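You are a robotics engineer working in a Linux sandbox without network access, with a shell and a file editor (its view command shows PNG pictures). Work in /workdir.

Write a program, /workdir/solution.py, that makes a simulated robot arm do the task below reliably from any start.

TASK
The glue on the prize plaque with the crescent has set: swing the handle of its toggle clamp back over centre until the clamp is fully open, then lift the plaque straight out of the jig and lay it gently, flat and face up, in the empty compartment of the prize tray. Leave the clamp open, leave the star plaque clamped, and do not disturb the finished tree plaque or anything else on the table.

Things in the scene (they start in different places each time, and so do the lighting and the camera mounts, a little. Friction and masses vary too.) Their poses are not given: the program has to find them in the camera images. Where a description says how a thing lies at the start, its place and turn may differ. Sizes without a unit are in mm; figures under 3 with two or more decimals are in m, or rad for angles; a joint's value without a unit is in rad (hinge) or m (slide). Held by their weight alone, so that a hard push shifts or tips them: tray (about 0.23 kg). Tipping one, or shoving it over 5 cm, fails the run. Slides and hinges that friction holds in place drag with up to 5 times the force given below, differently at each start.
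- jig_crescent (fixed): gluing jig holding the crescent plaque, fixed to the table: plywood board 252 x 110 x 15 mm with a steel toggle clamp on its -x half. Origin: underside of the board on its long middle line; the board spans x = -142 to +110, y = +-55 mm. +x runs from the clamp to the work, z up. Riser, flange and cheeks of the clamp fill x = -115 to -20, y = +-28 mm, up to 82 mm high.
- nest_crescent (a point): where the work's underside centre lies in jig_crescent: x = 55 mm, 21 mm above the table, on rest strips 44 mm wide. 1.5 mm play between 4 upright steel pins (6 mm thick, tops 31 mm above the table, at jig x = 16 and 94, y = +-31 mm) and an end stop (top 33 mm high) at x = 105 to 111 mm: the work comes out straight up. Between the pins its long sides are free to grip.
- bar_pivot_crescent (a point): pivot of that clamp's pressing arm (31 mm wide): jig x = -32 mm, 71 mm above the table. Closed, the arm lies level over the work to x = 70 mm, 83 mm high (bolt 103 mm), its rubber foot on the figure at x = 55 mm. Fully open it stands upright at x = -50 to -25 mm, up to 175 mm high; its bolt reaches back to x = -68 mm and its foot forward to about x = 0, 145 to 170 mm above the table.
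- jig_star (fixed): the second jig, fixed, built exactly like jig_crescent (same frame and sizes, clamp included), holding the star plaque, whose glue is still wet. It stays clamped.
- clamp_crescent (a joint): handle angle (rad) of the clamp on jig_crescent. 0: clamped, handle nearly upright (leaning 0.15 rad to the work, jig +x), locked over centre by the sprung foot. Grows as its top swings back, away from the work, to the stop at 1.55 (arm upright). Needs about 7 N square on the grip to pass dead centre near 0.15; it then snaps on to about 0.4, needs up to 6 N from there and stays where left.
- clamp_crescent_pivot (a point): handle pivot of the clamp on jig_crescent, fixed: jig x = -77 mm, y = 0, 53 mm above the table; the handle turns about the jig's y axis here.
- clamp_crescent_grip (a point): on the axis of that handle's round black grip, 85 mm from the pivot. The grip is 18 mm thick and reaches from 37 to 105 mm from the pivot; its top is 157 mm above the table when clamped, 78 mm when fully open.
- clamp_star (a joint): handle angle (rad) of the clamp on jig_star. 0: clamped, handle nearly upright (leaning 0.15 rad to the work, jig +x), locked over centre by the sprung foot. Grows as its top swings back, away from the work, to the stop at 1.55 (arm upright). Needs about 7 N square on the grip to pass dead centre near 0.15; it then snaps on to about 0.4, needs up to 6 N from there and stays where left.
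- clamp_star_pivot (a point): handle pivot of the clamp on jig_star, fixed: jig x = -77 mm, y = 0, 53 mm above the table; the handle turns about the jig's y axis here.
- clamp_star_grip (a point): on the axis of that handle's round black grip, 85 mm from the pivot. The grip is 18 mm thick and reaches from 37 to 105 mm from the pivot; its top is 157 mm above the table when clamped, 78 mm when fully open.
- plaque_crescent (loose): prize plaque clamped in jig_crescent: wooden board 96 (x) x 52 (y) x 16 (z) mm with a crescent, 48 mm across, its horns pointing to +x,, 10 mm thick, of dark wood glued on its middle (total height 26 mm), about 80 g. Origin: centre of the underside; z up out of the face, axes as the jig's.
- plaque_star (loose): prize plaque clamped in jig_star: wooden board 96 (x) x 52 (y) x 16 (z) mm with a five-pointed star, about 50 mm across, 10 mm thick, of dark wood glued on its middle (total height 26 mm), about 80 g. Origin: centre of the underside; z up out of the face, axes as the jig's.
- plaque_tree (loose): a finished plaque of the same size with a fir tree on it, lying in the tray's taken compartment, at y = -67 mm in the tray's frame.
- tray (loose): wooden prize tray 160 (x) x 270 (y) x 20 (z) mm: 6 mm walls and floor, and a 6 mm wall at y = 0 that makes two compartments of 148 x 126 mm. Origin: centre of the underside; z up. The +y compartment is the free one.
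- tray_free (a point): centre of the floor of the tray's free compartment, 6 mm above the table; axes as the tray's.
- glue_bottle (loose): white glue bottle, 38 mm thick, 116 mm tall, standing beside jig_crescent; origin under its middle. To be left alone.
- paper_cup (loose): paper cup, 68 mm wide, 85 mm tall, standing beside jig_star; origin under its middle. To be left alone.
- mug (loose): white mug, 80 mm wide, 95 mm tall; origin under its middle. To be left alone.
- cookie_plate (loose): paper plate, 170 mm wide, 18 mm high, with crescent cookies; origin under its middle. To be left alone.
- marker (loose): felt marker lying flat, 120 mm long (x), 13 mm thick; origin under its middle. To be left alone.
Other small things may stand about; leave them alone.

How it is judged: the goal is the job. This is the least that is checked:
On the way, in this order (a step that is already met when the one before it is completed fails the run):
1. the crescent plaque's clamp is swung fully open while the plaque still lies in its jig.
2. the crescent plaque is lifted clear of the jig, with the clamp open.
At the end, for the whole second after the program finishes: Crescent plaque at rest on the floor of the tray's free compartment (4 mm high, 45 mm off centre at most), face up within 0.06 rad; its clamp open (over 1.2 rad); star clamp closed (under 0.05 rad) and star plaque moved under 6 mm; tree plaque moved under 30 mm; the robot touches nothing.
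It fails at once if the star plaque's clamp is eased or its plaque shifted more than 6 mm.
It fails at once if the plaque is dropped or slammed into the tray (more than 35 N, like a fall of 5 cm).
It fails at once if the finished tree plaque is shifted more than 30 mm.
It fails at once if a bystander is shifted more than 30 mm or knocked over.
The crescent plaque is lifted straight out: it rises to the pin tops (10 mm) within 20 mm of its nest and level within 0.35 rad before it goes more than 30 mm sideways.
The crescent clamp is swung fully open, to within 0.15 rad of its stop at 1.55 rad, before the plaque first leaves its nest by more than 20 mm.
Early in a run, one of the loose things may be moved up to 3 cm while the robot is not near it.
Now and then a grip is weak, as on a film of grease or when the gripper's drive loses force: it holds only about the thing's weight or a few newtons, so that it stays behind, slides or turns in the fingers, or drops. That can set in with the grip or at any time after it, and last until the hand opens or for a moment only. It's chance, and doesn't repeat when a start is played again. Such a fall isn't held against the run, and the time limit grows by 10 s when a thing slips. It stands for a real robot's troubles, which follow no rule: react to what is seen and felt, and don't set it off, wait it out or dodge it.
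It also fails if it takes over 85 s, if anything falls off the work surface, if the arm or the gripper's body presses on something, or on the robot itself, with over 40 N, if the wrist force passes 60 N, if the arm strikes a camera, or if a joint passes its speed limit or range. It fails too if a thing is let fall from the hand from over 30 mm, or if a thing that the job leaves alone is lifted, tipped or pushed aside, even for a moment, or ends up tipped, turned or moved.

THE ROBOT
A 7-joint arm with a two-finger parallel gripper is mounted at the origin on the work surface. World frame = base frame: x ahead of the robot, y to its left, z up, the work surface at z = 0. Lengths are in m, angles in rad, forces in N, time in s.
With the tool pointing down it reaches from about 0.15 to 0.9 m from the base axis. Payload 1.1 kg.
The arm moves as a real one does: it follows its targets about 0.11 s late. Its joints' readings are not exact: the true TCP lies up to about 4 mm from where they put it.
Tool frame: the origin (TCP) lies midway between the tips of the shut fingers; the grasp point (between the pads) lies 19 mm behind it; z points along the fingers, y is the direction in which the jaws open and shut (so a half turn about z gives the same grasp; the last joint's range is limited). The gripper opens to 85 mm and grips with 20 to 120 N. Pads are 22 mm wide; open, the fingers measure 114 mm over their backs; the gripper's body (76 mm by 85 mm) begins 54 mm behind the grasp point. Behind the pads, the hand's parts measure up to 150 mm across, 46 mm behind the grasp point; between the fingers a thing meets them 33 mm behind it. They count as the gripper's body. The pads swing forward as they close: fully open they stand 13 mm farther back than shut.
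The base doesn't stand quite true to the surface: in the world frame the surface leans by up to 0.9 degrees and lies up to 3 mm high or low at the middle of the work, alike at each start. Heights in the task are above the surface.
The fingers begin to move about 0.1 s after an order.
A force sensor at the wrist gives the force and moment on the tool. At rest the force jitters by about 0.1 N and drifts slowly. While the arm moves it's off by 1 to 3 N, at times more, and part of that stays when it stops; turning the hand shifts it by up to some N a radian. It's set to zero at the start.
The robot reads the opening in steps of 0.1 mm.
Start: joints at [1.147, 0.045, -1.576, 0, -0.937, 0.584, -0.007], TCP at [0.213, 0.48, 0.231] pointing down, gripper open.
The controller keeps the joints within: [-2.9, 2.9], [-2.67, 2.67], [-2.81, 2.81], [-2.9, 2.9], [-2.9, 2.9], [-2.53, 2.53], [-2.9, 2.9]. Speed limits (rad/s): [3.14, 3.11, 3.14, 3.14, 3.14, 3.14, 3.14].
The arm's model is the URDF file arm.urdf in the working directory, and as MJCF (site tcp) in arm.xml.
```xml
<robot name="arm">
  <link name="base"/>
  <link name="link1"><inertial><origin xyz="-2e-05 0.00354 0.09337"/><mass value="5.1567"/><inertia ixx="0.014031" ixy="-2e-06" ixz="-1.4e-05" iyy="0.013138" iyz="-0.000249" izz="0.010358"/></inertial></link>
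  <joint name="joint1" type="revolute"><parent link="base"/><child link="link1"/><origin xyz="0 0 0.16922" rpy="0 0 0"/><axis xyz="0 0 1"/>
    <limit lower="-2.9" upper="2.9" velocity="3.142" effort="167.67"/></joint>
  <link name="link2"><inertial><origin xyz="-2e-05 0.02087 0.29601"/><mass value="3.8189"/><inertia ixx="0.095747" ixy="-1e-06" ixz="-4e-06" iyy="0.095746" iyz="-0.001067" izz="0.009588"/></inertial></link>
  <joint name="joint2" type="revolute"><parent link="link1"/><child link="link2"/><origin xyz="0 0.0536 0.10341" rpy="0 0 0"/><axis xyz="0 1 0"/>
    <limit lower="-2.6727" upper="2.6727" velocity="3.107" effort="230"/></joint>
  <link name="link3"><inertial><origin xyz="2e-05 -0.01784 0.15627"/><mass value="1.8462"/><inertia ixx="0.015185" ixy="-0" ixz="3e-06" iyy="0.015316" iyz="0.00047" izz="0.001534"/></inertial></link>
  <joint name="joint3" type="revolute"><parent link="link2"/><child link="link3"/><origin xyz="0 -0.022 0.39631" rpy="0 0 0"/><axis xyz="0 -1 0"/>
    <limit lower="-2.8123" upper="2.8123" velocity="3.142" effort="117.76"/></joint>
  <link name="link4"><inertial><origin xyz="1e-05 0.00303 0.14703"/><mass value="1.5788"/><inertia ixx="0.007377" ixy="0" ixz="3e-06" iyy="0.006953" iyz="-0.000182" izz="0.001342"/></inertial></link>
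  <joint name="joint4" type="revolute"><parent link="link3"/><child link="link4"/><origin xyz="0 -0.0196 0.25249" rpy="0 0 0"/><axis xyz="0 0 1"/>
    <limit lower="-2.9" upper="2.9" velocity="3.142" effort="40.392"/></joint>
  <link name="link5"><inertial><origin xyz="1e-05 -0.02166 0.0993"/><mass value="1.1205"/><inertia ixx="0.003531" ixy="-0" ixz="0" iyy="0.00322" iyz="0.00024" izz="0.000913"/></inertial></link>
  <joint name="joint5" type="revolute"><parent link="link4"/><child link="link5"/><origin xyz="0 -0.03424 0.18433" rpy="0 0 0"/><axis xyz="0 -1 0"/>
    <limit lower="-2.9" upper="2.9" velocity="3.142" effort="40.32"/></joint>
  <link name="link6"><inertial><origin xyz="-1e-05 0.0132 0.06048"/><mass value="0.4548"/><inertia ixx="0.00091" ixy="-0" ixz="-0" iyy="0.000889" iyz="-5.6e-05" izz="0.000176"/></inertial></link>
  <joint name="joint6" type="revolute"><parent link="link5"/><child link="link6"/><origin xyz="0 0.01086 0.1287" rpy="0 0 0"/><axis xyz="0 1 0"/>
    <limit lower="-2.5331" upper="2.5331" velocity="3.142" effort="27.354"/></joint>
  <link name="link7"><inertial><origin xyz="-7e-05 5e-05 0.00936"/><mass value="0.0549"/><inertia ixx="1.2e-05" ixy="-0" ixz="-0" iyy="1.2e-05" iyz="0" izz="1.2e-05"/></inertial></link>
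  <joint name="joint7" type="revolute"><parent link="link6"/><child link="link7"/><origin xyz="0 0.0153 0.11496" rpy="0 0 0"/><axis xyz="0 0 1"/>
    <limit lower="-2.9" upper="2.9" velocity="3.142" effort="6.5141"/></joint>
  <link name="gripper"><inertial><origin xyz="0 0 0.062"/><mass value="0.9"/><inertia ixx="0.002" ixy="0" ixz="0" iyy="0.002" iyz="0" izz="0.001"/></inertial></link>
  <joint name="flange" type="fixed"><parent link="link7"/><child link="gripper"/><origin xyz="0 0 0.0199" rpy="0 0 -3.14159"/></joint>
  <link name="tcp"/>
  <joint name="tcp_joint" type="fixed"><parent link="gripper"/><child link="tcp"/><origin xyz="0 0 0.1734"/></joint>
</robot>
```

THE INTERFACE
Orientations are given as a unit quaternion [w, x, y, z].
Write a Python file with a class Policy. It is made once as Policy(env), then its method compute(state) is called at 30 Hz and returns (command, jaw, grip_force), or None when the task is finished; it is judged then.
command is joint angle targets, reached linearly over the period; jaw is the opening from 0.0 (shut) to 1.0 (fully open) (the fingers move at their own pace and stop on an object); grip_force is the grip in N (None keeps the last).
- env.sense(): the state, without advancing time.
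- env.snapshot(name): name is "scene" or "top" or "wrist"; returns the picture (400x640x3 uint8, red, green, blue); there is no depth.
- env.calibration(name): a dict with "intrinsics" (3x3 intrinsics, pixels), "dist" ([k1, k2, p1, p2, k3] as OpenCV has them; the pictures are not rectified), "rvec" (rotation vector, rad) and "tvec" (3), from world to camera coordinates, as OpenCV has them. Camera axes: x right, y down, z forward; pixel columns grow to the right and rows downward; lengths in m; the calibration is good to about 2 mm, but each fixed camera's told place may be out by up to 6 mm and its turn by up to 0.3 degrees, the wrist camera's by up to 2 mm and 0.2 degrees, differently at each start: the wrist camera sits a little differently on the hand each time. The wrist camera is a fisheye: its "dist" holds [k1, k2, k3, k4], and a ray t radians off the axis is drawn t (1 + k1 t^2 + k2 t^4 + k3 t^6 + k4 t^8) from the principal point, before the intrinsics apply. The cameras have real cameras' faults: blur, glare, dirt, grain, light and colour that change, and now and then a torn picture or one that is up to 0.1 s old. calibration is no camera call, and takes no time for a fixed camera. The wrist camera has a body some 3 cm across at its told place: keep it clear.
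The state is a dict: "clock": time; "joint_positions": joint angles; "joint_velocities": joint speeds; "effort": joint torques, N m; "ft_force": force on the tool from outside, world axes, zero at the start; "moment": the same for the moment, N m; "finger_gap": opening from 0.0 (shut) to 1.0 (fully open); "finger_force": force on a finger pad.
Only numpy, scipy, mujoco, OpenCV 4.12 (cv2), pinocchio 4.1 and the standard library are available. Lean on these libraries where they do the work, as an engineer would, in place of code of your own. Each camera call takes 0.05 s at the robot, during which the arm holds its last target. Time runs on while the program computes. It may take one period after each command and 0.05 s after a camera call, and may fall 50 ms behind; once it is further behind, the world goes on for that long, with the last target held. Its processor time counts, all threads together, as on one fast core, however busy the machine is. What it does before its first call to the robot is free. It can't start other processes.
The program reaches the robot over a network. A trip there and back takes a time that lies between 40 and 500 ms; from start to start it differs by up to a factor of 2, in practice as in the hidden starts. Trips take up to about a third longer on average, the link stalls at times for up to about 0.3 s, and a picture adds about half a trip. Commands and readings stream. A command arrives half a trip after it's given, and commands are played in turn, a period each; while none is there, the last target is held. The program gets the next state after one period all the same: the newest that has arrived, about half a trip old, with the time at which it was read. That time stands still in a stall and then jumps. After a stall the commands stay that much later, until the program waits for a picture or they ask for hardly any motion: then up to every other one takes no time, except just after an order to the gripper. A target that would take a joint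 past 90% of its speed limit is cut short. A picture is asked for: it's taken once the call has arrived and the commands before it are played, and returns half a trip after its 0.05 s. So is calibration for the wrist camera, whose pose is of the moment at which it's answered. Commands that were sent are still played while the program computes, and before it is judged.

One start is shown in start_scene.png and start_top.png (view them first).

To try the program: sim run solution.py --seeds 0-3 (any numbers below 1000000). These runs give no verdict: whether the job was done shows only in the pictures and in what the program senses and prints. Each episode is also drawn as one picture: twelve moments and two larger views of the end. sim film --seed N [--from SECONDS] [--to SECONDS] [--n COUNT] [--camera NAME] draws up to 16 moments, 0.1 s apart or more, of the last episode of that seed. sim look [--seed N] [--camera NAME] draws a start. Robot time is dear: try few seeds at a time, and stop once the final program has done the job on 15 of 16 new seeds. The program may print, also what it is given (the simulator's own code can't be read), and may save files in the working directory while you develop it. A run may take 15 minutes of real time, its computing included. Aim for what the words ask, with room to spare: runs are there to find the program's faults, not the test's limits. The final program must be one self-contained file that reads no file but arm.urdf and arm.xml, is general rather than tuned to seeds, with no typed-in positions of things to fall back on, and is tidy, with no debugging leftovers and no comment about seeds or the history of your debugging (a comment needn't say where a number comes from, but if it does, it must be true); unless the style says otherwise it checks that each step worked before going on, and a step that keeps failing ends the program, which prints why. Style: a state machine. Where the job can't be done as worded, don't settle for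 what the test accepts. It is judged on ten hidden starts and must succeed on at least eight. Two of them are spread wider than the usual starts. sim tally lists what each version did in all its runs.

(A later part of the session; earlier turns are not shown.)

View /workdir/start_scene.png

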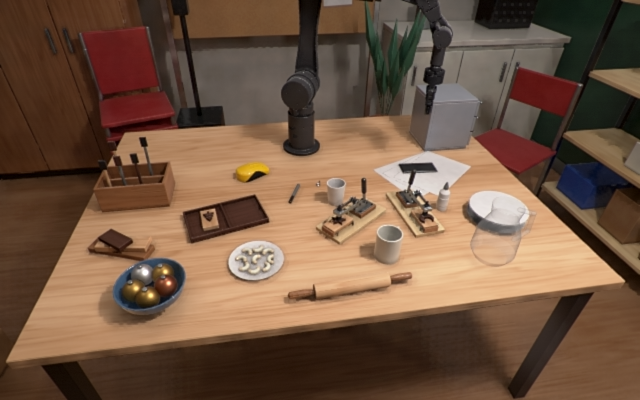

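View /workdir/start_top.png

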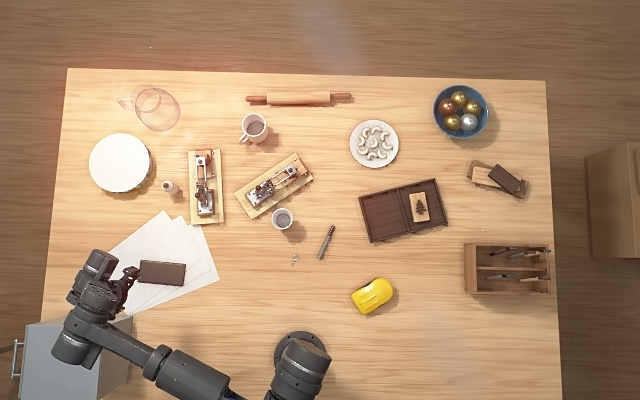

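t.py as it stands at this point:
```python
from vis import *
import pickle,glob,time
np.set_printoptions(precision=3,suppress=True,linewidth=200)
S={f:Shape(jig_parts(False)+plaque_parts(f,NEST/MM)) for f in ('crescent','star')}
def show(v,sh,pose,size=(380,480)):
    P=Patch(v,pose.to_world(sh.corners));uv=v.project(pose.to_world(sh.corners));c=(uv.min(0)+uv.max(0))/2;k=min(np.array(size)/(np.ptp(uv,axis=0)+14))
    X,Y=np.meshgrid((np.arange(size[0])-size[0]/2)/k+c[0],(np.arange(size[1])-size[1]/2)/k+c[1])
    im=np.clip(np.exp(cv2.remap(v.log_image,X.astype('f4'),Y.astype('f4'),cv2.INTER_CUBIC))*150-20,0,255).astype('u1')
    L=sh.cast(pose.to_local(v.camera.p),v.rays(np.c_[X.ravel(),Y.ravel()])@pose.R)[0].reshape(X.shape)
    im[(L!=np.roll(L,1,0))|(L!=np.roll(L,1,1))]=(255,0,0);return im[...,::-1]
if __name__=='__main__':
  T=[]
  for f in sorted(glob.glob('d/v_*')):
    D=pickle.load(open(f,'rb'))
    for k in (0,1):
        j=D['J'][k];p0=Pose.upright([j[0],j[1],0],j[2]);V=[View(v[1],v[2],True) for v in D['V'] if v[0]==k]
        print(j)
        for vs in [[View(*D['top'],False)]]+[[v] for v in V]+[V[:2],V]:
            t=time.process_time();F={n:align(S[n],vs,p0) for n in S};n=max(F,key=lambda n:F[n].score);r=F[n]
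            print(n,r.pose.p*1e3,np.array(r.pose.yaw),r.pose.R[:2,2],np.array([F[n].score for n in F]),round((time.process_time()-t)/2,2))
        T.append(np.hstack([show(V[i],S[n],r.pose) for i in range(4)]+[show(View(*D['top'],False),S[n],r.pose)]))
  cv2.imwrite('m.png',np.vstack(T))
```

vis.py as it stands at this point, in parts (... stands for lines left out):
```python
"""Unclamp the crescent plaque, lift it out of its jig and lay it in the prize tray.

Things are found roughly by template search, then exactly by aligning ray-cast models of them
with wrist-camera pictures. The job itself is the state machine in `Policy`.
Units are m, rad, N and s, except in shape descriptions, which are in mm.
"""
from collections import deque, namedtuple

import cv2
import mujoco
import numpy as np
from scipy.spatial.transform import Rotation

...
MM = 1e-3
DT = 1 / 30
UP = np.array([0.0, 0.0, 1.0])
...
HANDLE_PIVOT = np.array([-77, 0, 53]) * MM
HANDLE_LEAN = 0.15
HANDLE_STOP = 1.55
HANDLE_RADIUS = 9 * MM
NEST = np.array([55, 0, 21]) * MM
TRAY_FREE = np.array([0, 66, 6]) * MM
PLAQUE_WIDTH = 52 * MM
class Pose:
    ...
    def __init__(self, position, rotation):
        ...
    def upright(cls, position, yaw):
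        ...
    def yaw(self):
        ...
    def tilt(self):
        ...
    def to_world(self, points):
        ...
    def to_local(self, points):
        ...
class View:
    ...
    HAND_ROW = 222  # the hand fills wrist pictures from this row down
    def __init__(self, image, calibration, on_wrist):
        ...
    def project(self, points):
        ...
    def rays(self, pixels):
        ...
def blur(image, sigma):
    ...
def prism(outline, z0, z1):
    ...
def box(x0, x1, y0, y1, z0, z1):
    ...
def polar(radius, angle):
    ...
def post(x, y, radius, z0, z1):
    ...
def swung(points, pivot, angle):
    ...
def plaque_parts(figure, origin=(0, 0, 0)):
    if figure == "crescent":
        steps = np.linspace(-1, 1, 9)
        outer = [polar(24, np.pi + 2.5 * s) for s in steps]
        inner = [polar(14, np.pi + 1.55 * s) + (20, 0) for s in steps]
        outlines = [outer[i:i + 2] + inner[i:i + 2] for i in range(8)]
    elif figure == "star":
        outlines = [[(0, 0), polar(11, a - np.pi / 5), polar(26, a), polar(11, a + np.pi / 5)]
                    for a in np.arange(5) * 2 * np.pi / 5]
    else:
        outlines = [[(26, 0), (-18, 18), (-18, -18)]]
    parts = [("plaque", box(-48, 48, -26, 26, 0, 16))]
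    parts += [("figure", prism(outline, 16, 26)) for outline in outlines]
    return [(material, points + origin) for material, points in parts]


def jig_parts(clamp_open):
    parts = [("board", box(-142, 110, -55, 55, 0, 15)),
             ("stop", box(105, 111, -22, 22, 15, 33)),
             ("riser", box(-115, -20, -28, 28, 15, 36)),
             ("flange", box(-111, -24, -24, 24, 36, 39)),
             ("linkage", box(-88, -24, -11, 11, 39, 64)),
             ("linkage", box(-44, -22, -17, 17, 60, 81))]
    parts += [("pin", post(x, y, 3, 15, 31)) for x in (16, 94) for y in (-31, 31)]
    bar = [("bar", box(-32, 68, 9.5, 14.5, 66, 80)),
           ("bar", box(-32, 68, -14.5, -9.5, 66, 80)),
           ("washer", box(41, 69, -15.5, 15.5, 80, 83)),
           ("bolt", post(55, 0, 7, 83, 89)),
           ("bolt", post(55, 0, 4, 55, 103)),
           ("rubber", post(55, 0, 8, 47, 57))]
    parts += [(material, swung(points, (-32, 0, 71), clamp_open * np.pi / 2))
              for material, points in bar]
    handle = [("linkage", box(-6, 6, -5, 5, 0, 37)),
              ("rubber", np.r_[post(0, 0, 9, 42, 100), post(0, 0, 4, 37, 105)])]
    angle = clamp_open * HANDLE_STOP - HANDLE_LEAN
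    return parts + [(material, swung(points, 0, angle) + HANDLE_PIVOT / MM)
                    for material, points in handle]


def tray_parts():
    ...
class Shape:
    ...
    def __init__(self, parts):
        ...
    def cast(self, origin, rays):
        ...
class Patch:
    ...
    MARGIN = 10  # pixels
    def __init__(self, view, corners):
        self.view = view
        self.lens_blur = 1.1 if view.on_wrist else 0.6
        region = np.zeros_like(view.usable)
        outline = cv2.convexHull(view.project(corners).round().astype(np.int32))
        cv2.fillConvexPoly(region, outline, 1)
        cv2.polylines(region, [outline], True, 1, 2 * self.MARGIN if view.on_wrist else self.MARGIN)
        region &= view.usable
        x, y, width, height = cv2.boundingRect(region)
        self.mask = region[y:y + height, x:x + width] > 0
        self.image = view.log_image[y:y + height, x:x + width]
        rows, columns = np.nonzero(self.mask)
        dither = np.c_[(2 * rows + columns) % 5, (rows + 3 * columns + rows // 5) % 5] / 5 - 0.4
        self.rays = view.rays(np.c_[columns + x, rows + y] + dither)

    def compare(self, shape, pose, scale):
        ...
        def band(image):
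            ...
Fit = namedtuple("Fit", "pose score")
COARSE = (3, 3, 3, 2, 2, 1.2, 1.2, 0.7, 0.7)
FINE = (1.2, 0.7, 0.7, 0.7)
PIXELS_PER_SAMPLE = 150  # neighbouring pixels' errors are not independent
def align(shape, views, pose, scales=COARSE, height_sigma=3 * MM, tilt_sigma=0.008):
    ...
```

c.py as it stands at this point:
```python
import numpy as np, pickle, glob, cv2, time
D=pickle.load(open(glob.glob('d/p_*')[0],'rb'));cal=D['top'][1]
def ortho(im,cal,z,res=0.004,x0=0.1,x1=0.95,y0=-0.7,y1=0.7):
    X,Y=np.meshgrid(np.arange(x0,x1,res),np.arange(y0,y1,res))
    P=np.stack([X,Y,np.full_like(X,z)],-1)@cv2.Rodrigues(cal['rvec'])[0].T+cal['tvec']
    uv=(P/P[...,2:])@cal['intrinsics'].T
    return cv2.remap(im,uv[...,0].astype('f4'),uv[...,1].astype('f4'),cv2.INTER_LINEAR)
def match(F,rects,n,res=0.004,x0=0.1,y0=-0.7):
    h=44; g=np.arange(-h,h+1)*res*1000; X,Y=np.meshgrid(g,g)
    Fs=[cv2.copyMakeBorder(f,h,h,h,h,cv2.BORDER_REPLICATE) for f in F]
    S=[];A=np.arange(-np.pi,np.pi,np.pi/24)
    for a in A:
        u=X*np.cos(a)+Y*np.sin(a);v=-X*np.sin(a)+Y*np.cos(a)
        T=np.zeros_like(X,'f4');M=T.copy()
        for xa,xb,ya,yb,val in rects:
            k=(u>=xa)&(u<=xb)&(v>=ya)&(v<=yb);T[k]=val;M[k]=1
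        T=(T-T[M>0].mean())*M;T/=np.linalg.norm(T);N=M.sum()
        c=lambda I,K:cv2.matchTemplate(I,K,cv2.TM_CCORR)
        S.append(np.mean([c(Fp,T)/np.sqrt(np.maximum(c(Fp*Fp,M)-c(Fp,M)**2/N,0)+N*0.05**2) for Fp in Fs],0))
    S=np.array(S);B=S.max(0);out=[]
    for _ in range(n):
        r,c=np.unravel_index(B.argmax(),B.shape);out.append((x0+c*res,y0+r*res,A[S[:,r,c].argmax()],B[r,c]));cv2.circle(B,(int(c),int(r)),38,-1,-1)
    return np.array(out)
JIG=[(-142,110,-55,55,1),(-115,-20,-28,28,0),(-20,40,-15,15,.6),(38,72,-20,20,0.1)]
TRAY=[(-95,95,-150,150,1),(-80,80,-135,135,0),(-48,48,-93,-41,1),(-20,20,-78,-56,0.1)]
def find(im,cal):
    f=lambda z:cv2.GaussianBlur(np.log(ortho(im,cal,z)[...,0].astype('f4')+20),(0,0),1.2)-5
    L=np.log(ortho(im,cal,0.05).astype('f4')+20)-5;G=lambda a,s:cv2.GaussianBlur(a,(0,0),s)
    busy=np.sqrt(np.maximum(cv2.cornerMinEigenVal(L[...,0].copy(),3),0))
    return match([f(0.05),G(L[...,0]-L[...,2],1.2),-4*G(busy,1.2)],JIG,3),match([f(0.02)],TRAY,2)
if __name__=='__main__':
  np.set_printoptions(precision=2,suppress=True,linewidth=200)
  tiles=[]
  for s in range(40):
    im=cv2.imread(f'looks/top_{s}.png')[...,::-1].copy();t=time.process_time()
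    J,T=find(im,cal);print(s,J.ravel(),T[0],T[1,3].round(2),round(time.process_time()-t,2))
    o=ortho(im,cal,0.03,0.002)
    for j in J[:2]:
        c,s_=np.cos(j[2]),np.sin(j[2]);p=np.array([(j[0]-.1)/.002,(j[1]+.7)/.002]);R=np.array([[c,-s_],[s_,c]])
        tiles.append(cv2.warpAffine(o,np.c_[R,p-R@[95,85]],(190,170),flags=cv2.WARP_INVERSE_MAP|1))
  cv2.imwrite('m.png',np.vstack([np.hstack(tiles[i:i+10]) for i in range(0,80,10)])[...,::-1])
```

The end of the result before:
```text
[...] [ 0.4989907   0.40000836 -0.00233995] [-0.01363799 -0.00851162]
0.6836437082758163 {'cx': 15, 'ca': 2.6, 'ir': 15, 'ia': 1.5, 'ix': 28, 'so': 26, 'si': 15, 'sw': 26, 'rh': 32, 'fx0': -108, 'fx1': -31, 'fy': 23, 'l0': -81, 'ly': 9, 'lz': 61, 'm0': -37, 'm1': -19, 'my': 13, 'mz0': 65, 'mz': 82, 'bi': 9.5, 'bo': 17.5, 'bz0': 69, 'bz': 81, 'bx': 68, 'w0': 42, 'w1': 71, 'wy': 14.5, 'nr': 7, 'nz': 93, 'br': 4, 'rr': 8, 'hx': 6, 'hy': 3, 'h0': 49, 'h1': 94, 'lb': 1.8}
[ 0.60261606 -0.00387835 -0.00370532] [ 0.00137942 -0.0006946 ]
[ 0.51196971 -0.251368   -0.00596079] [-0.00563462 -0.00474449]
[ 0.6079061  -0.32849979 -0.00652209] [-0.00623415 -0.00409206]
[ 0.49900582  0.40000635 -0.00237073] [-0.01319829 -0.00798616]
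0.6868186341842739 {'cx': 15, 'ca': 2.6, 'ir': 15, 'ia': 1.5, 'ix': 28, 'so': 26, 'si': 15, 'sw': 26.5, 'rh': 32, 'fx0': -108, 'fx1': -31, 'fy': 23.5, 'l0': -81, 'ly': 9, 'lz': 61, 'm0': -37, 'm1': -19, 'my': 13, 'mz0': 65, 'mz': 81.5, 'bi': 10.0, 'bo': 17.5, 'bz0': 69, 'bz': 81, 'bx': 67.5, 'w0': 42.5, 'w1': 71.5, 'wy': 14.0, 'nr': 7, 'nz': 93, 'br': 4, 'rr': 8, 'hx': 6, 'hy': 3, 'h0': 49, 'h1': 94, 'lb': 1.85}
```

```bash
cd /workdir; python - <<'E'
s=open('vis.py').read()
for a,b in [("polar(24, np.pi + 2.5 * s) for","polar(24, np.pi + 2.55 * s) + (14.5, 0) for"),("polar(14, np.pi + 1.55 * s) + (20, 0)","polar(14.5, np.pi + 1.6 * s) + (28, 0)"),("polar(11,","polar(13,"),
("105, 111, -22, 22","105, 111, -26, 26"),("28, 15, 36","28, 15, 32"),("-111, -24, -24, 24, 36, 39","-109, -28, -24, 24, 32, 35"),("-88, -24, -11, 11, 39, 64","-83, -24, -9, 9, 35, 61"),("-44, -22, -17, 17, 60, 81","-39, -20, -13, 13, 63, 82"),
("9.5, 14.5, 66, 80","10.5, 16, 67, 80"),("-14.5, -9.5, 66, 80","-16, -10.5, 67, 80"),("41, 69, -15.5, 15.5","41, 70, -15, 15"),("7, 83, 89","7, 83, 92"),("-6, 6, -5, 5, 0, 37","-6, 6, -3, 3, 0, 37"),("9, 42, 100","9, 46, 97"),("1.1 if view","1.6 if view")]:
    assert a in s,a; s=s.replace(a,b)
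s+='''

def crescent_evidence(view, jig):
    """Positive if the figure in front of the closed clamp is a crescent, negative if a star."""
    x, y = np.meshgrid(np.arange(50, 104.0), np.arange(-30, 31.0))
    points = np.stack([x, y, np.full_like(x, 45)], -1) * MM
    pixels = view.project(jig.to_world(points)).astype(np.float32)
    darkness = -cv2.remap(view.log_image, pixels, None, cv2.INTER_LINEAR)[..., 1]
    origin = jig.to_local(view.camera.p)
    window = (x > 64) & (x < 96) & (abs(y) < 23)
    likeness = []
    for figure in ("crescent", "star"):
        shape = CLOSED_JIG[figure]
        labels = shape.cast(origin, points.reshape(-1, 3) - origin)[0].reshape(x.shape)
        expected = blur((labels == shape.materials.index("figure")).astype(np.float32), 2.5)
        likeness.append(np.corrcoef(expected[window], darkness[window])[0, 1])
    return likeness[0] - likeness[1]


CLOSED_JIG = {figure: Shape(jig_parts(False) + plaque_parts(figure, NEST / MM))
              for figure in ("crescent", "star")}
OPEN_JIG = Shape(jig_parts(True) + plaque_parts("crescent", NEST / MM))
TRAY = Shape(tray_parts() + plaque_parts("tree", (0, -67, 6)))
PLAQUE = Shape(plaque_parts("crescent"))


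# ---------------------------------------------------------------- rough poses

# Rectangles (x0, x1, y0, y1, lightness) seen from above at a height; `steel` also looks
# for the dark parts being bluish and finely detailed.
Pattern = namedtuple("Pattern", "rectangles height steel")
JIG_PATTERN = Pattern([(-142, 110, -55, 55, 1), (-115, -20, -28, 28, 0),
                       (-20, 40, -15, 15, 0.6), (38, 72, -20, 20, 0.1)], 0.05, True)
TRAY_PATTERN = Pattern([(-95, 95, -150, 150, 1), (-80, 80, -135, 135, 0),
                        (-48, 48, -93, -41, 1), (-20, 20, -78, -56, 0.1)], 0.02, False)
PLAQUE_PATTERN = Pattern([(-46, 48, -26, 26, 1), (-8, 14, -16, 16, 0),
                          (4, 30, 13, 23, 0), (4, 30, -23, -13, 0)], 0.035, False)


def search(view, pattern, centre, half_size, count, cell=5 * MM, spacing=0.06):
    """The `count` best template matches within a rectangle of the table, best first."""
    xs, ys = (np.arange(c - h, c + h, cell) for c, h in zip(centre, half_size))
    grid = np.stack(np.broadcast_arrays(xs, ys[:, None], pattern.height), -1)
    pixels = view.project(grid).astype(np.float32)
    red, _, blue = cv2.split(cv2.remap(view.log_image, pixels, None, cv2.INTER_LINEAR))
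    cues = [red]
    if pattern.steel:
        cues += [red - blue, -4 * np.sqrt(np.maximum(cv2.cornerMinEigenVal(red, 3), 0))]
    cues = [blur(cue, 1.0) for cue in cues]

    reach = int(np.hypot(*np.abs(pattern.rectangles[0])[[0, 2]]) * MM / cell) + 1
    gx, gy = np.meshgrid(*[np.arange(-reach, reach + 1) * cell / MM] * 2)
    yaws = np.linspace(-np.pi, np.pi, 48, endpoint=False)
    scores = np.zeros((len(yaws), *red.shape), np.float32)
    for score, yaw in zip(scores, yaws):
        u, v = gx * np.cos(yaw) + gy * np.sin(yaw), gy * np.cos(yaw) - gx * np.sin(yaw)
        template, window = np.zeros((2, *u.shape), np.float32)
        for x0, x1, y0, y1, lightness in pattern.rectangles:
            inside = (u >= x0) & (u <= x1) & (v >= y0) & (v <= y1)
            template[inside], window[inside] = lightness, 1
        area = window.sum()
        template -= window * template.sum() / area
        template /= np.linalg.norm(template)
        for cue in cues:
            energy = cv2.filter2D(cue ** 2, -1, window) - cv2.filter2D(cue, -1, window) ** 2 / area
            score += cv2.filter2D(cue, -1, template) / np.sqrt(energy + area * 0.05 ** 2) / len(cues)

    best = scores.max(0) * cv2.remap(view.usable, pixels, None, cv2.INTER_NEAREST)
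    matches = []
    for _ in range(count):
        _, peak, _, (column, row) = cv2.minMaxLoc(best)
        yaw = yaws[scores[:, row, column].argmax()]
        matches.append(Fit(Pose.upright([xs[column], ys[row], 0], yaw), peak))
        cv2.circle(best, (column, row), int(spacing / cell), -1, -1)
    return matches


def find(view, pattern, shape, centre, half_size, count, **options):
    """Template matches, aligned and ranked by both scores together."""
    fits = []
    for match in search(view, pattern, centre, half_size, count, **options):
        fit = align(shape, [view], match.pose)
        fits.append(Fit(fit.pose, (fit.score + match.score) / 2))
    return sorted(fits, key=lambda fit: -fit.score)
'''
open('vis.py','w').write(s)
E
cat > t2.py <<'E'
from t import *
cal=pickle.load(open(glob.glob('d/p_*')[0],'rb'))['top'][1]
for f in sorted(glob.glob('d/v_*')):
    D=pickle.load(open(f,'rb'))
    for k in (0,1):
        j=D['J'][k];V=[View(v[1],v[2],True) for v in D['V'] if v[0]==k]
        p=align(CLOSED_JIG['star'],[View(*D['top'],False)],Pose.upright([j[0],j[1],0],j[2])).pose
        a=align(CLOSED_JIG['star'],V[:1],p);b=align(CLOSED_JIG['star'],V[0:3:2],a.pose,FINE);print(a.pose.p*1e3,b.pose.p*1e3,a.score,b.score,np.array([crescent_evidence(v,b.pose) for v in V]))
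    v=View(*D['V'][-1][1:3],True);r=find(v,TRAY_PATTERN,TRAY,D['T'][0,:2],(.25,.25),1)[0];print(r.pose.p,r.score,D['T'][0])
T=[]
for s in range(40):
    v=View(cv2.imread(f'looks/top_{s}.png')[...,::-1],cal,False);t=time.process_time()
    F=find(v,JIG_PATTERN,CLOSED_JIG['star'],(.5,0),(.45,.75),8);R=find(v,TRAY_PATTERN,TRAY,(.5,0),(.45,.75),3)
    K=[]
    for f in F:
        if all(np.linalg.norm(f.pose.p-g.pose.p)>.12 for g in K+R[:1]):K.append(f)
    print(s,np.array([f.score for f in K[:4]]),np.array([f.score for f in R]),round(time.process_time()-t,2))
    T+=[show(v,CLOSED_JIG['star'],f.pose,(160,160)) for f in K[:2]]+[show(v,TRAY,R[0].pose,(160,160))]
cv2.imwrite('m.png',np.vstack([np.hstack(T[i:i+12]) for i in range(0,120,12)]))
E
OPENBLAS_NUM_THREADS=1 python t2.py
```

View /workdir/m.png

```text
[603.054  -4.11    0.029] [602.963  -4.189  -1.692] 0.7182645056626644 0.6851579571732653 [ 0.053 -0.391 -0.253  0.003]
[ 511.681 -251.882   -0.828] [ 511.713 -251.771   -2.654] 0.6819922143246521 0.6393459599498502 [0.84  0.886 0.395 0.257]
[ 0.471  0.298 -0.006] 0.6955021307197415 [ 0.472  0.3   -0.     0.806]
[ 608.341 -329.484   -2.199] [ 607.912 -329.104   -2.812] 0.6971091972036962 0.683706974809285 [-0.065 -0.379 -0.229 -0.244]
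[499.086 398.913   1.31 ] [498.644 399.315   1.614] 0.606714555745501 0.5673065371579333 [ 0.731  0.816  0.394 -0.001]
[ 0.595 -0.069 -0.004] 0.6429390756715889 [ 0.588 -0.064 -0.393  0.752]
0 [0.638 0.433 0.433 0.406] [0.705 0.391 0.345] 2.61
1 [0.696 0.635 0.449 0.433] [0.839 0.382 0.379] 2.46
2 [0.687 0.669 0.487 0.479] [0.568 0.327 0.32 ] 2.28
3 [0.593 0.563 0.384 0.365] [0.689 0.348 0.346] 2.19
4 [0.707 0.657 0.569 0.471] [0.715 0.334 0.326] 2.26
5 [0.701 0.567 0.503 0.365] [0.642 0.402 0.338] 2.53
6 [0.666 0.609 0.49  0.439] [0.738 0.294 0.269] 2.52
7 [0.713 0.609 0.531 0.428] [0.692 0.387 0.302] 2.47
8 [0.658 0.64  0.511 0.409] [0.705 0.346 0.262] 2.52
9 [0.62  0.457 0.433 0.387] [0.572 0.33  0.31 ] 2.45
10 [0.715 0.612 0.487 0.36 ] [0.776 0.368 0.327] 2.48
11 [0.602 0.475 0.395 0.391] [0.669 0.345 0.284] 2.48
12 [0.687 0.62  0.503 0.403] [0.672 0.38  0.289] 2.49
13 [0.634 0.6   0.479 0.384] [0.571 0.363 0.337] 2.44
14 [0.646 0.641 0.486 0.437] [0.705 0.304 0.292] 2.37
15 [0.652 0.608 0.467 0.311] [0.715 0.378 0.288] 2.48
16 [0.647 0.617 0.464 0.397] [0.708 0.322 0.3  ] 2.32
17 [0.727 0.581 0.579 0.387] [0.793 0.348 0.311] 2.11
18 [0.6   0.579 0.323 0.29 ] [0.723 0.335 0.308] 2.09
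19 [0.694 0.664 0.463 0.429] [0.727 0.316 0.303] 2.18
20 [0.688 0.658 0.539 0.394] [0.798 0.359 0.333] 2.2
21 [0.694 0.627 0.504 0.431] [0.691 0.297 0.283] 2.47
22 [0.721 0.633 0.57  0.404] [0.601 0.393 0.271] 2.39
23 [0.669 0.662 0.516 0.516] [0.772 0.345 0.29 ] 2.41
24 [0.685 0.653 0.534 0.502] [0.694 0.338 0.312] 2.4
25 [0.655 0.568 0.394 0.39 ] [0.738 0.352 0.322] 2.41
26 [0.714 0.632 0.553 0.387] [0.726 0.361 0.344] 2.37
27 [0.689 0.638 0.546 0.421] [0.57  0.322 0.306] 2.32
28 [0.701 0.613 0.446 0.409] [0.613 0.332 0.319] 2.31
29 [0.685 0.666 0.513 0.489] [0.711 0.342 0.325] 2.37
30 [0.628 0.613 0.389 0.389] [0.6   0.322 0.292] 2.34
31 [0.633 0.633 0.483 0.459] [0.705 0.304 0.282] 2.26
32 [0.649 0.521 0.475 0.261] [0.655 0.34  0.34 ] 2.43
33 [0.711 0.649 0.526 0.445] [0.584 0.31  0.294] 2.4
34 [0.574 0.57  0.467 0.417] [0.797 0.363 0.296] 2.39
35 [0.722 0.721 0.614 0.589] [0.694 0.31  0.305] 2.39
36 [0.677 0.645 0.577 0.442] [0.566 0.328 0.268] 2.47
37 [0.681 0.622 0.529 0.406] [0.636 0.427 0.248] 2.42
38 [0.645 0.629 0.502 0.402] [0.693 0.342 0.297] 2.52
39 [0.433 0.398 0.362 0.343] [0.748 0.294 0.263] 2.53
```

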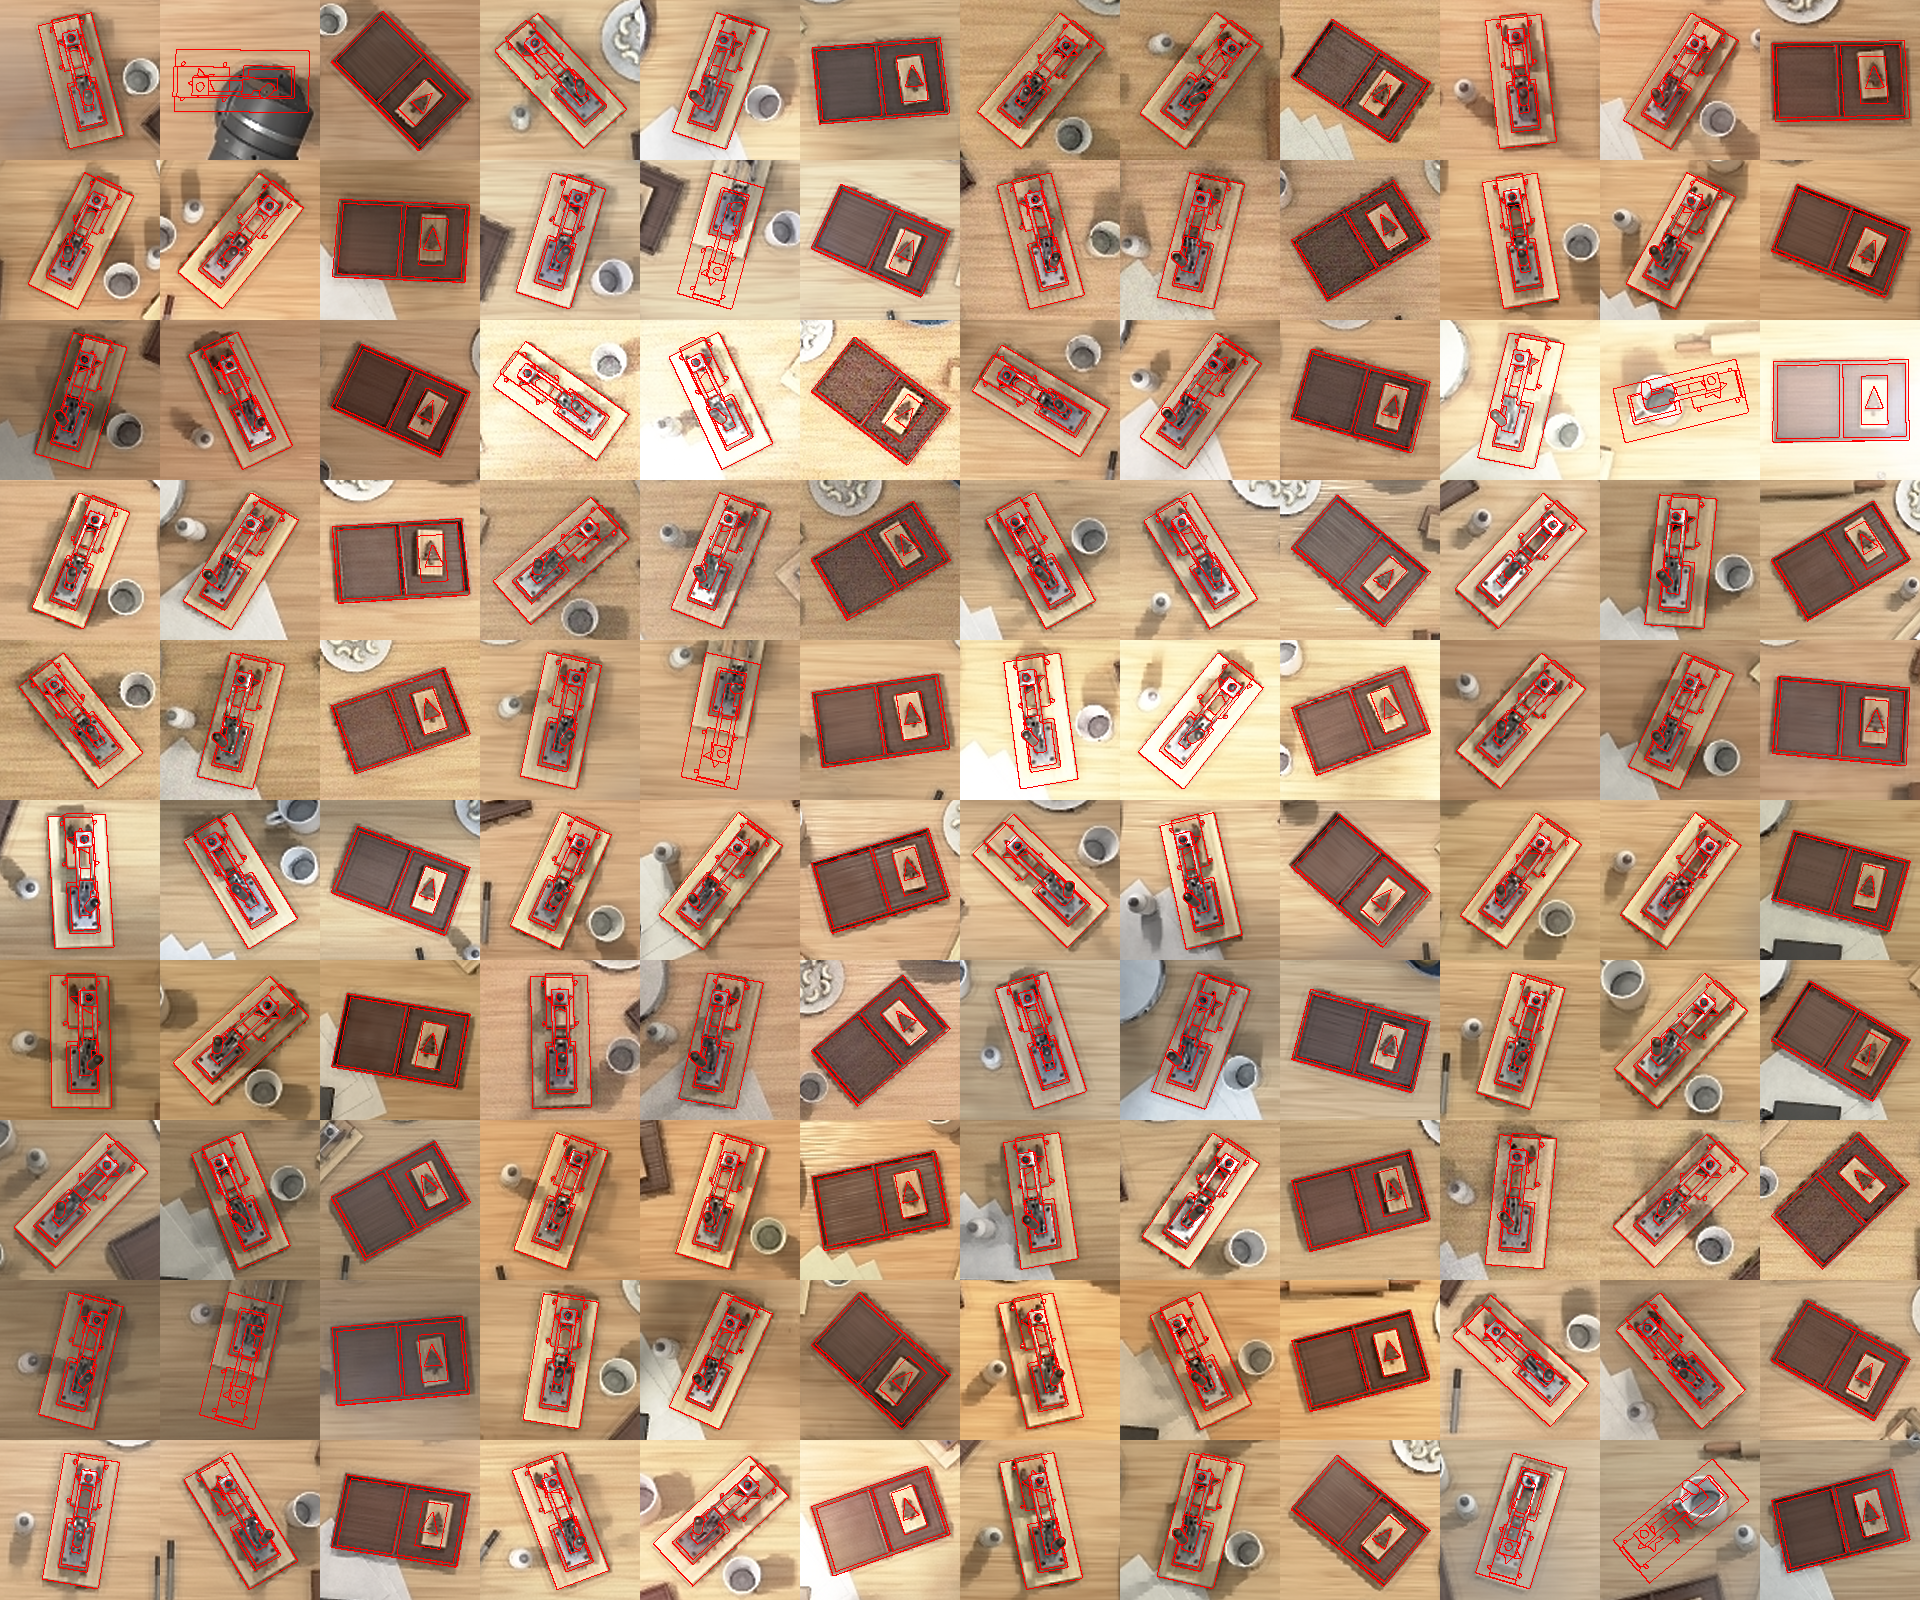

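```bash
cd /workdir; sed -i '/self.dbg/d' vis.py; cat > ctl.py <<'E'


# ---------------------------------------------------------------- the arm

def wrap(angle):
    return (angle + np.pi) % (2 * np.pi) - np.pi


def tool_rotation(yaw, pitch):
    """Fingers down, camera on the side that `yaw` points to, pitched about the jaws' axis."""
    return Rotation.from_euler("ZY", [yaw, pitch]).as_matrix() @ np.diag([1.0, -1.0, -1.0])


class Arm:
    """Kinematics and motions. Motions are generators that yield one command a period."""

    MAX_OPENING = 85 * MM
    TURN_SPEED = 0.9
    MAX_WRIST_TURN = 2.7
    BUMP_FORCE = 18

    def __init__(self, state):
        self.model = mujoco.MjModel.from_xml_path("arm.xml")
        self.data = mujoco.MjData(self.model)
        self.joints = np.array(state["joint_positions"])
        self.posture = self.joints.copy()
        self.readings = deque([state], maxlen=5)
        self.target = np.r_[self.tool.p, self.tool.yaw, 0]  # x, y, z, yaw, pitch
        self.opening = self.MAX_OPENING
        self.grip_force = 40

    def forward(self, joints):
        self.data.qpos[:] = joints
        mujoco.mj_kinematics(self.model, self.data)
        return Pose(self.data.site_xpos[0].copy(), self.data.site_xmat[0].reshape(3, 3).copy())

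    @property
    def tool(self):
        return self.forward(self.readings[-1]["joint_positions"])

    @property
    def gap(self):
        return self.readings[-1]["finger_gap"] * self.MAX_OPENING

    @property
    def force(self):
        return np.asarray(self.readings[-1]["ft_force"])

    @property
    def mean_force(self):
        return np.mean([reading["ft_force"] for reading in self.readings], axis=0)

    @property
    def link_stalled(self):
        return len(self.readings) > 2 and self.readings[-1]["clock"] == self.readings[-3]["clock"]

    def command(self):
        return self.joints.copy(), self.opening / self.MAX_OPENING, self.grip_force

    def aim(self, target):
        """Command for a target near the last one; the spare joint keeps the wrist's posture."""
        self.target = target
        rotation, jacobian = tool_rotation(*target[3:]), np.zeros((6, 7))
        for posture_gain in (0.02, 0, 0):
            tool = self.forward(self.joints)
            mujoco.mj_comPos(self.model, self.data)
            mujoco.mj_jacSite(self.model, self.data, jacobian[:3], jacobian[3:], 0)
            error = np.r_[target[:3] - tool.p, Rotation.from_matrix(rotation @ tool.R.T).as_rotvec()]
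            drift = posture_gain * (self.posture - self.joints) * [0, 0, 0, 1, 1, 1, 0]
            inverse = jacobian.T @ np.linalg.inv(jacobian @ jacobian.T + 1e-4 * np.eye(6))
            self.joints = self.joints + drift + inverse @ (error - jacobian @ drift)
        return self.command()

    def hold(self, seconds):
        for _ in range(round(seconds / DT)):
            yield self.command()

    def settle(self):
        """Wait until the readings show the arm at rest."""
        yield from self.hold(0.25)
        for _ in range(30):
            if not self.link_stalled and np.abs(self.readings[-1]["joint_velocities"]).max() < 0.01:
                return
            yield self.command()

    def set_fingers(self, opening, grip_force=40):
        """Move the fingers and wait until they stop."""
        self.opening, self.grip_force = opening, grip_force
        yield from self.hold(0.45)
        for _ in range(45):
            gaps = [reading["finger_gap"] for reading in self.readings]
            if not self.link_stalled and np.ptp(gaps) < 0.004:
                return
            yield self.command()

    def follow(self, targets, stop):
        """Play targets in turn. Returns False, and stays where the arm is, once `stop()` holds."""
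        for target in targets:
            if stop():
                return False
            yield self.aim(target)
        return True

    def move(self, position, yaw=None, pitch=None, speed=0.25, stop=None):
        """Smooth straight move at a mean speed. Returns False if `stop()` or a bump ended it."""
        start, goal = self.target, np.r_[position, self.target[3:]]
        bearings = np.arctan2([start[1], goal[1]], [start[0], goal[0]])
        if yaw is not None:
            turn = np.clip(wrap(yaw - bearings[1]), -self.MAX_WRIST_TURN, self.MAX_WRIST_TURN)
            goal[3] = bearings[1] + turn
        if pitch is not None:
            goal[4] = pitch
        change, swing = goal - start, bearings[1] - bearings[0]
        length = np.linalg.norm(change[:3])
        angle = np.abs([*change[3:], swing, change[3] - swing]).max()
        seconds = max(length / speed, angle / self.TURN_SPEED, 2 * np.sqrt(length), 0.15)
        phase = np.linspace(0, 1, round(seconds / DT) + 1)[1:, None]
        targets = start + change * phase ** 3 * (10 - 15 * phase + 6 * phase ** 2)
        limit = np.linalg.norm(self.force) + self.BUMP_FORCE
        return (yield from self.follow(
            targets, lambda: np.linalg.norm(self.force) > limit or (stop is not None and stop())))

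    def creep(self, targets, touched):
        """Play closely spaced targets until `touched()`, and never blind. True on a touch."""
        for target in targets:
            while self.link_stalled:
                yield self.command()
            if touched():
                yield self.aim(np.r_[self.tool.p, self.target[3:]])
                return True
            yield self.aim(target)
        return False

    def lower(self, height, speed, touched):
        """Creep straight down to a height. True on a touch."""
        x, y, z, yaw, pitch = self.target
        heights = np.arange(z, height, -speed * DT)
        return (yield from self.creep([np.array([x, y, h, yaw, pitch]) for h in heights], touched))

    def rise(self, height, **options):
        return (yield from self.move([*self.target[:2], max(height, self.target[2])], **options))


# ---------------------------------------------------------------- the job

TRAVEL_HEIGHT = 0.21  # of the fingertips: above an open clamp
WORKSPACE = (0.5, 0.0), (0.45, 0.75)  # centre and half size of the table in the arm's reach
SWEEP_BEARINGS = (0.6, 0.0, -0.6)
MIN_SCORE = 0.42
PAD_HALF_WIDTH = 11 * MM
PUSH_RADIUS = 82 * MM
GRASP_HEIGHT = 1 * MM  # of the TCP over the plaque's underside; the pads end a little higher
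GRIP_FORCE = 60
MAX_VISITS = 5


class Policy:
    """State machine. A state is a generator that yields commands and returns the next state."""

    def __init__(self, env):
        self.env = env
        self.arm = None
        self.candidates = []  # possible jigs that have not been inspected yet
        self.sweeps = 0
        self.jig = self.star_jig = self.tray = self.plaque = None
        self.held = None  # the plaque's pose in the tool frame
        self.commands = self.run()

    def compute(self, state):
        if self.arm is None:
            self.arm = Arm(state)
        self.arm.readings.append(state)
        return next(self.commands, None)

    def run(self):
        state, visits = self.survey, Counter()
        while state is not None:
            visits[state] += 1
            if visits[state] > MAX_VISITS:
                self.say(f"giving up: step '{state.__name__}' keeps failing")
                break
            self.say(state.__name__)
            state = yield from state()
        yield from self.arm.settle()

    def say(self, text):
        print(f"{self.arm.readings[-1]['clock']:5.1f} s  {text}")

    def picture(self, camera):
        return View(self.env.snapshot(camera), self.env.calibration(camera), camera == "wrist")

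    def travel(self, position, yaw, **options):
        """Go up, then across at travel height to above a position."""
        return ((yield from self.arm.rise(TRAVEL_HEIGHT, **options)) and
                (yield from self.arm.move([*position[:2], TRAVEL_HEIGHT], yaw, 0, **options)))

    def look_at(self, position, yaw):
        """Wrist picture from travel height, with the camera about over a position."""
        self.arm.opening = Arm.MAX_OPENING
        yield from self.travel(position[:2] - polar(0.05, yaw), yaw)
        yield from self.arm.settle()
        return self.picture("wrist")

    def note_jigs(self, view, centre, half_size, count):
        """Keep the reachable, new and convincing jigs in a view as candidates."""
        for pose, score in find(view, JIG_PATTERN, CLOSED_JIG["star"], centre, half_size, count):
            known = self.candidates + ([self.star_jig] if self.star_jig else [])
            new = all(apart(pose.to_world(HANDLE_PIVOT), other.to_world(HANDLE_PIVOT)) > 0.11
                      for other in known)
            if score > 0.5 and new and 0.25 < apart(pose.p, (0, 0)) < 0.85:
                self.candidates.append(pose)
        self.candidates.sort(key=lambda pose: apart(pose.p, self.arm.target))

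    def next_candidate(self):
        return self.inspect_jig if self.candidates else self.sweep

    def pushing_target(self, angle):
        """Tool target at which the fingertips' rear edge holds the handle at an angle."""
        edge = swung(np.array([HANDLE_RADIUS, 0, PUSH_RADIUS]), 0, angle - HANDLE_LEAN)
        tip = self.jig.to_world(HANDLE_PIVOT + edge + [PAD_HALF_WIDTH, 0, 0])
        return np.r_[tip, self.arm.target[3:]]

    def grip_lost(self):
        return self.arm.gap < PLAQUE_WIDTH - 12 * MM

    # States

    def survey(self):
        """Find the tray and the jigs roughly with the top camera."""
        view = self.picture("top")
        self.tray, score = find(view, TRAY_PATTERN, TRAY, *WORKSPACE, 2)[0]
        if score < MIN_SCORE:
            self.say("no tray in sight")
            yield from self.arm.hold(0.5)
            return self.survey
        self.note_jigs(view, *WORKSPACE, 6)
        return self.next_candidate()

    def sweep(self):
        """Search the next part of the table with the wrist camera; glare can blind the top one."""
        taken = [thing.p for thing in (self.tray, self.star_jig) if thing]
        bearings = sorted(SWEEP_BEARINGS, key=lambda b: -min(apart(polar(0.57, b), p) for p in taken))
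        bearing = bearings[self.sweeps % len(bearings)]
        self.sweeps += 1
        view = yield from self.look_at(polar(0.57, bearing), bearing)
        self.note_jigs(view, view.camera.p, (0.35, 0.35), 3)
        return self.next_candidate()

    def inspect_jig(self):
        """Measure a candidate jig from above and from its work end, and read its figure."""
        pose = self.candidates.pop(0)
        views = [(yield from self.look_at(pose.p, pose.yaw))]
        pose, score = align(CLOSED_JIG["star"], views, pose)
        if score < MIN_SCORE:
            self.say(f"not a jig (score {score:.2f})")
            return self.next_candidate()
        yield from self.arm.move(pose.to_world([0.04, 0, 0.13]), pose.yaw)
        yield from self.arm.settle()
        views.append(self.picture("wrist"))
        pose = align(CLOSED_JIG["star"], views, pose, FINE).pose
        evidence = np.mean([crescent_evidence(view, pose) for view in views])
        self.say(f"jig score {score:.2f}, crescent evidence {evidence:.2f}")
        if evidence > 0.3:
            self.jig = align(CLOSED_JIG["crescent"], views, pose, FINE, height_sigma=6 * MM).pose
            return self.open_clamp
        if evidence < 0.1:
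            self.star_jig = pose
        else:
            self.candidates.append(pose)
        return self.next_candidate()

    def open_clamp(self):
        """Push the handle round its arc with the nearly shut fingers until its stop is felt."""
        arm = self.arm
        start = self.pushing_target(-0.2)[:3]
        if arm.target[2] > start[2] + 0.03:
            yield from self.travel(start, self.jig.yaw)
        arm.opening = 4 * MM
        yield from arm.move(start, self.jig.yaw)
        yield from arm.set_fingers(4 * MM, 80)
        rest = arm.mean_force

        def load():
            return np.linalg.norm(arm.force - rest)

        near_stop = HANDLE_STOP - 0.12
        phase = np.linspace(0, np.pi, round(3.5 / DT))
        angles = -0.2 + (near_stop + 0.2) * (1 - np.cos(phase)) / 2
        free = yield from arm.follow(map(self.pushing_target, angles), lambda: load() > 36)
        at_stop = False
        if free:
            drag = np.linalg.norm(arm.mean_force - rest)
            angles = np.arange(near_stop, HANDLE_STOP + 0.12, 0.07 * DT)
            at_stop = yield from arm.creep(map(self.pushing_target, angles), lambda: load() > drag + 7)
        self.say(f"stop {at_stop} {self.jig.to_local(arm.tool.p) * 1e3} {self.jig.to_local(self.pushing_target(1.55)[:3]) * 1e3} {self.jig.p}")
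        return self.check_clamp

    def check_clamp(self):
        """See that the clamp stands open."""
        view = yield from self.look_at(self.jig.to_world([-0.03, 0, 0]), self.jig.yaw)
        opened, closed = (align(shape, [view], self.jig, FINE[:2]).score
                          for shape in (OPEN_JIG, CLOSED_JIG["crescent"]))
        self.say(f"open {opened:.2f} closed {closed:.2f}")
        return self.locate_tray

    def locate_tray(self):
        """Measure the tray from close by; it may have been moved since the survey."""
        view = yield from self.look_at(self.tray.p, handy_yaw(self.tray))
        pose, score = find(view, TRAY_PATTERN, TRAY, self.tray.p, (0.22, 0.22), 1)[0]
        self.say(f"tray {score:.2f} {pose.p} {pose.p - self.tray.p}")
        if score < MIN_SCORE:
            self.say(f"tray not recognised (score {score:.2f})")
            return self.locate_tray
        self.tray = pose
        self.plaque = Pose(self.jig.to_world(NEST), self.jig.R)
        return self.grasp

    def grasp(self):
        """Take the plaque by its long sides and centre the hand on it by feel."""
        arm, plaque = self.arm, self.plaque
        grip = plaque.to_world([2 * MM, 0, GRASP_HEIGHT])
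        arm.opening = PLAQUE_WIDTH + 18 * MM
        yield from self.travel(grip, plaque.yaw)
        rest = arm.mean_force
        yield from arm.move(grip + 0.03 * UP, speed=0.15)
        yield from arm.move(grip, speed=0.04)
        yield from arm.settle()
        rest = arm.mean_force
        yield from arm.set_fingers(0, 20)
        across = arm.tool.R[:, 1]
        for _ in range(20):
            push = (arm.force - rest) @ across
            if abs(push) < 2:
                break
            yield arm.aim(arm.target + np.r_[np.sign(push) * 0.2 * MM * across, 0, 0])
        yield from arm.set_fingers(0, GRIP_FORCE)
        self.say(f"gap {arm.gap} {arm.force - rest} {plaque.to_local(arm.tool.p)}")
        return self.lift

    def lift(self):
        arm = self.arm
        yield from arm.rise(arm.target[2] + 0.025, speed=0.04)
        ok = yield from arm.rise(TRAVEL_HEIGHT, speed=0.18, stop=self.grip_lost)
        return self.carry if ok else self.check_result

    def carry(self):
        arm = self.arm
        spot = self.tray.to_world(TRAY_FREE)
        ok = yield from self.travel(spot, handy_yaw(self.tray), stop=self.grip_lost)
        ok = ok and (yield from arm.move(spot + 0.04 * UP, speed=0.18, stop=self.grip_lost))
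        return self.lay_down if ok else self.check_result

    def lay_down(self):
        arm = self.arm
        spot = self.tray.to_world(TRAY_FREE)
        yield from arm.settle()
        self.picture("wrist")
        rest = arm.mean_force

        def touched():
            return arm.force[2] - rest[2] > 3

        landed = ((yield from arm.lower(spot[2] + 0.008, 0.03, touched)) or
                  (yield from arm.lower(spot[2] - 0.012, 0.007, touched)))
        self.say(f"landed {landed} {arm.tool.p - spot}")
        yield from arm.set_fingers(PLAQUE_WIDTH + 14 * MM, 20)
        yield from arm.rise(spot[2] + 0.04, speed=0.06)
        return self.check_result

    def check_result(self):
        yield from self.look_at(self.arm.target, self.arm.target[3])


def apart(a, b):
    """Distance between two points seen from above."""
    return np.hypot(a[0] - b[0], a[1] - b[1])


def handy_yaw(pose):
    """The direction along a thing's x axis, either way, that points more away from the base."""
    bearing = np.arctan2(pose.p[1], pose.p[0])
    return pose.yaw if abs(wrap(pose.yaw - bearing)) < 2 else wrap(pose.yaw + np.pi)
E
sed -i 's/import deque, namedtuple/import Counter, deque, namedtuple/' vis.py
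cat > log.py <<'E'


import pickle as _pk, time as _t
np.set_printoptions(precision=4,suppress=True)
_Base=Policy
class Policy(_Base):
    def __init__(s,env):
        super().__init__(env); s.L=[]; s.P=[]; s.S=[]
    def picture(s,c):
        im,cal=s.env.snapshot(c),s.env.calibration(c); t=s.arm.tool
        s.P.append(dict(c=c,im=im,cal=cal,state=s.S[-1][1] if s.S else '',tool=(t.p,t.R),t=s.arm.readings[-1]['clock'])); return View(im,cal,c=='wrist')
    def say(s,t): s.S.append((s.arm.readings[-1]['clock'],t)); super().say(t)
    def compute(s,st):
        r=super().compute(st); a=s.arm
        s.L.append(np.r_[st['clock'],a.tool.p,a.target,st['ft_force'],a.gap,st['finger_force'],st['moment']])
        if not hasattr(s,'fn'): s.fn='d/r_%d.pkl'%_t.time_ns(); print(s.fn)
        if r is None:
            _pk.dump(dict(L=np.array(s.L),P=s.P,S=s.S,**{k:(getattr(s,k).p,getattr(s,k).R) for k in ('jig','star_jig','tray','plaque') if getattr(s,k)}),open(s.fn,'wb'))
        return r
E
cat > mk.sh <<'E'
cat vis.py ctl.py > solution.py; cat solution.py log.py > dev.py
E
sh mk.sh; sim run dev.py --seeds 0-1
```

```text
seed 0: ran (24.42 s, 6.64 s of it while the program computed)
  peaks (forces smoothed over 0.04 s; joint_speed as a share of its limit): {'wrist_N': 1.39, 'joint_speed': 0.36}
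  printed:
      0.0 s  survey
      0.0 s  inspect_jig
    d/r_1799188666286912412.pkl
      6.6 s  jig score 0.61, crescent evidence -0.31
      6.6 s  sweep
      9.4 s  sweep
     12.3 s  sweep
     15.1 s  sweep
     18.9 s  sweep
     21.7 s  giving up: step 'sweep' keeps failing
seed 1: ran (38.45 s, 2.93 s of it while the program computed)
  peaks (forces smoothed over 0.04 s; joint_speed as a share of its limit): {'wrist_N': 20.16, 'joint_speed': 0.52}
  printed:
      0.0 s  survey
      0.0 s  inspect_jig
    d/r_1799188666163230719.pkl
      5.6 s  jig score 0.68, crescent evidence -0.64
      5.6 s  inspect_jig
     10.1 s  jig score 0.70, crescent evidence 0.66
     10.1 s  open_clamp
     18.4 s  stop False [-149.2177   -1.2024   72.8769] [-145.2772   -0.       75.8064] [ 0.6631 -0.0751 -0.0007]
     18.4 s  check_clamp
     20.0 s  open 0.69 closed 0.50
     20.0 s  locate_tray
     21.8 s  tray 0.74 [ 0.4768 -0.3604 -0.0046] [ 0.0108 -0.0088 -0.0041]
     21.8 s  grasp
     27.2 s  gap 0.050202751756440275 [-3.0515 -0.7959 19.9681] [ 0.0021 -0.0001  0.0011]
     27.2 s  lift
     28.8 s  carry
     31.2 s  lay_down
     34.0 s  landed True [ 0.0001 -0.      0.0018]
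     35.0 s  check_result
seed 0 drawn, picture: /workdir/pics/film_5_0.png
seed 1 drawn, picture: /workdir/pics/film_5_1.png
2 run
```

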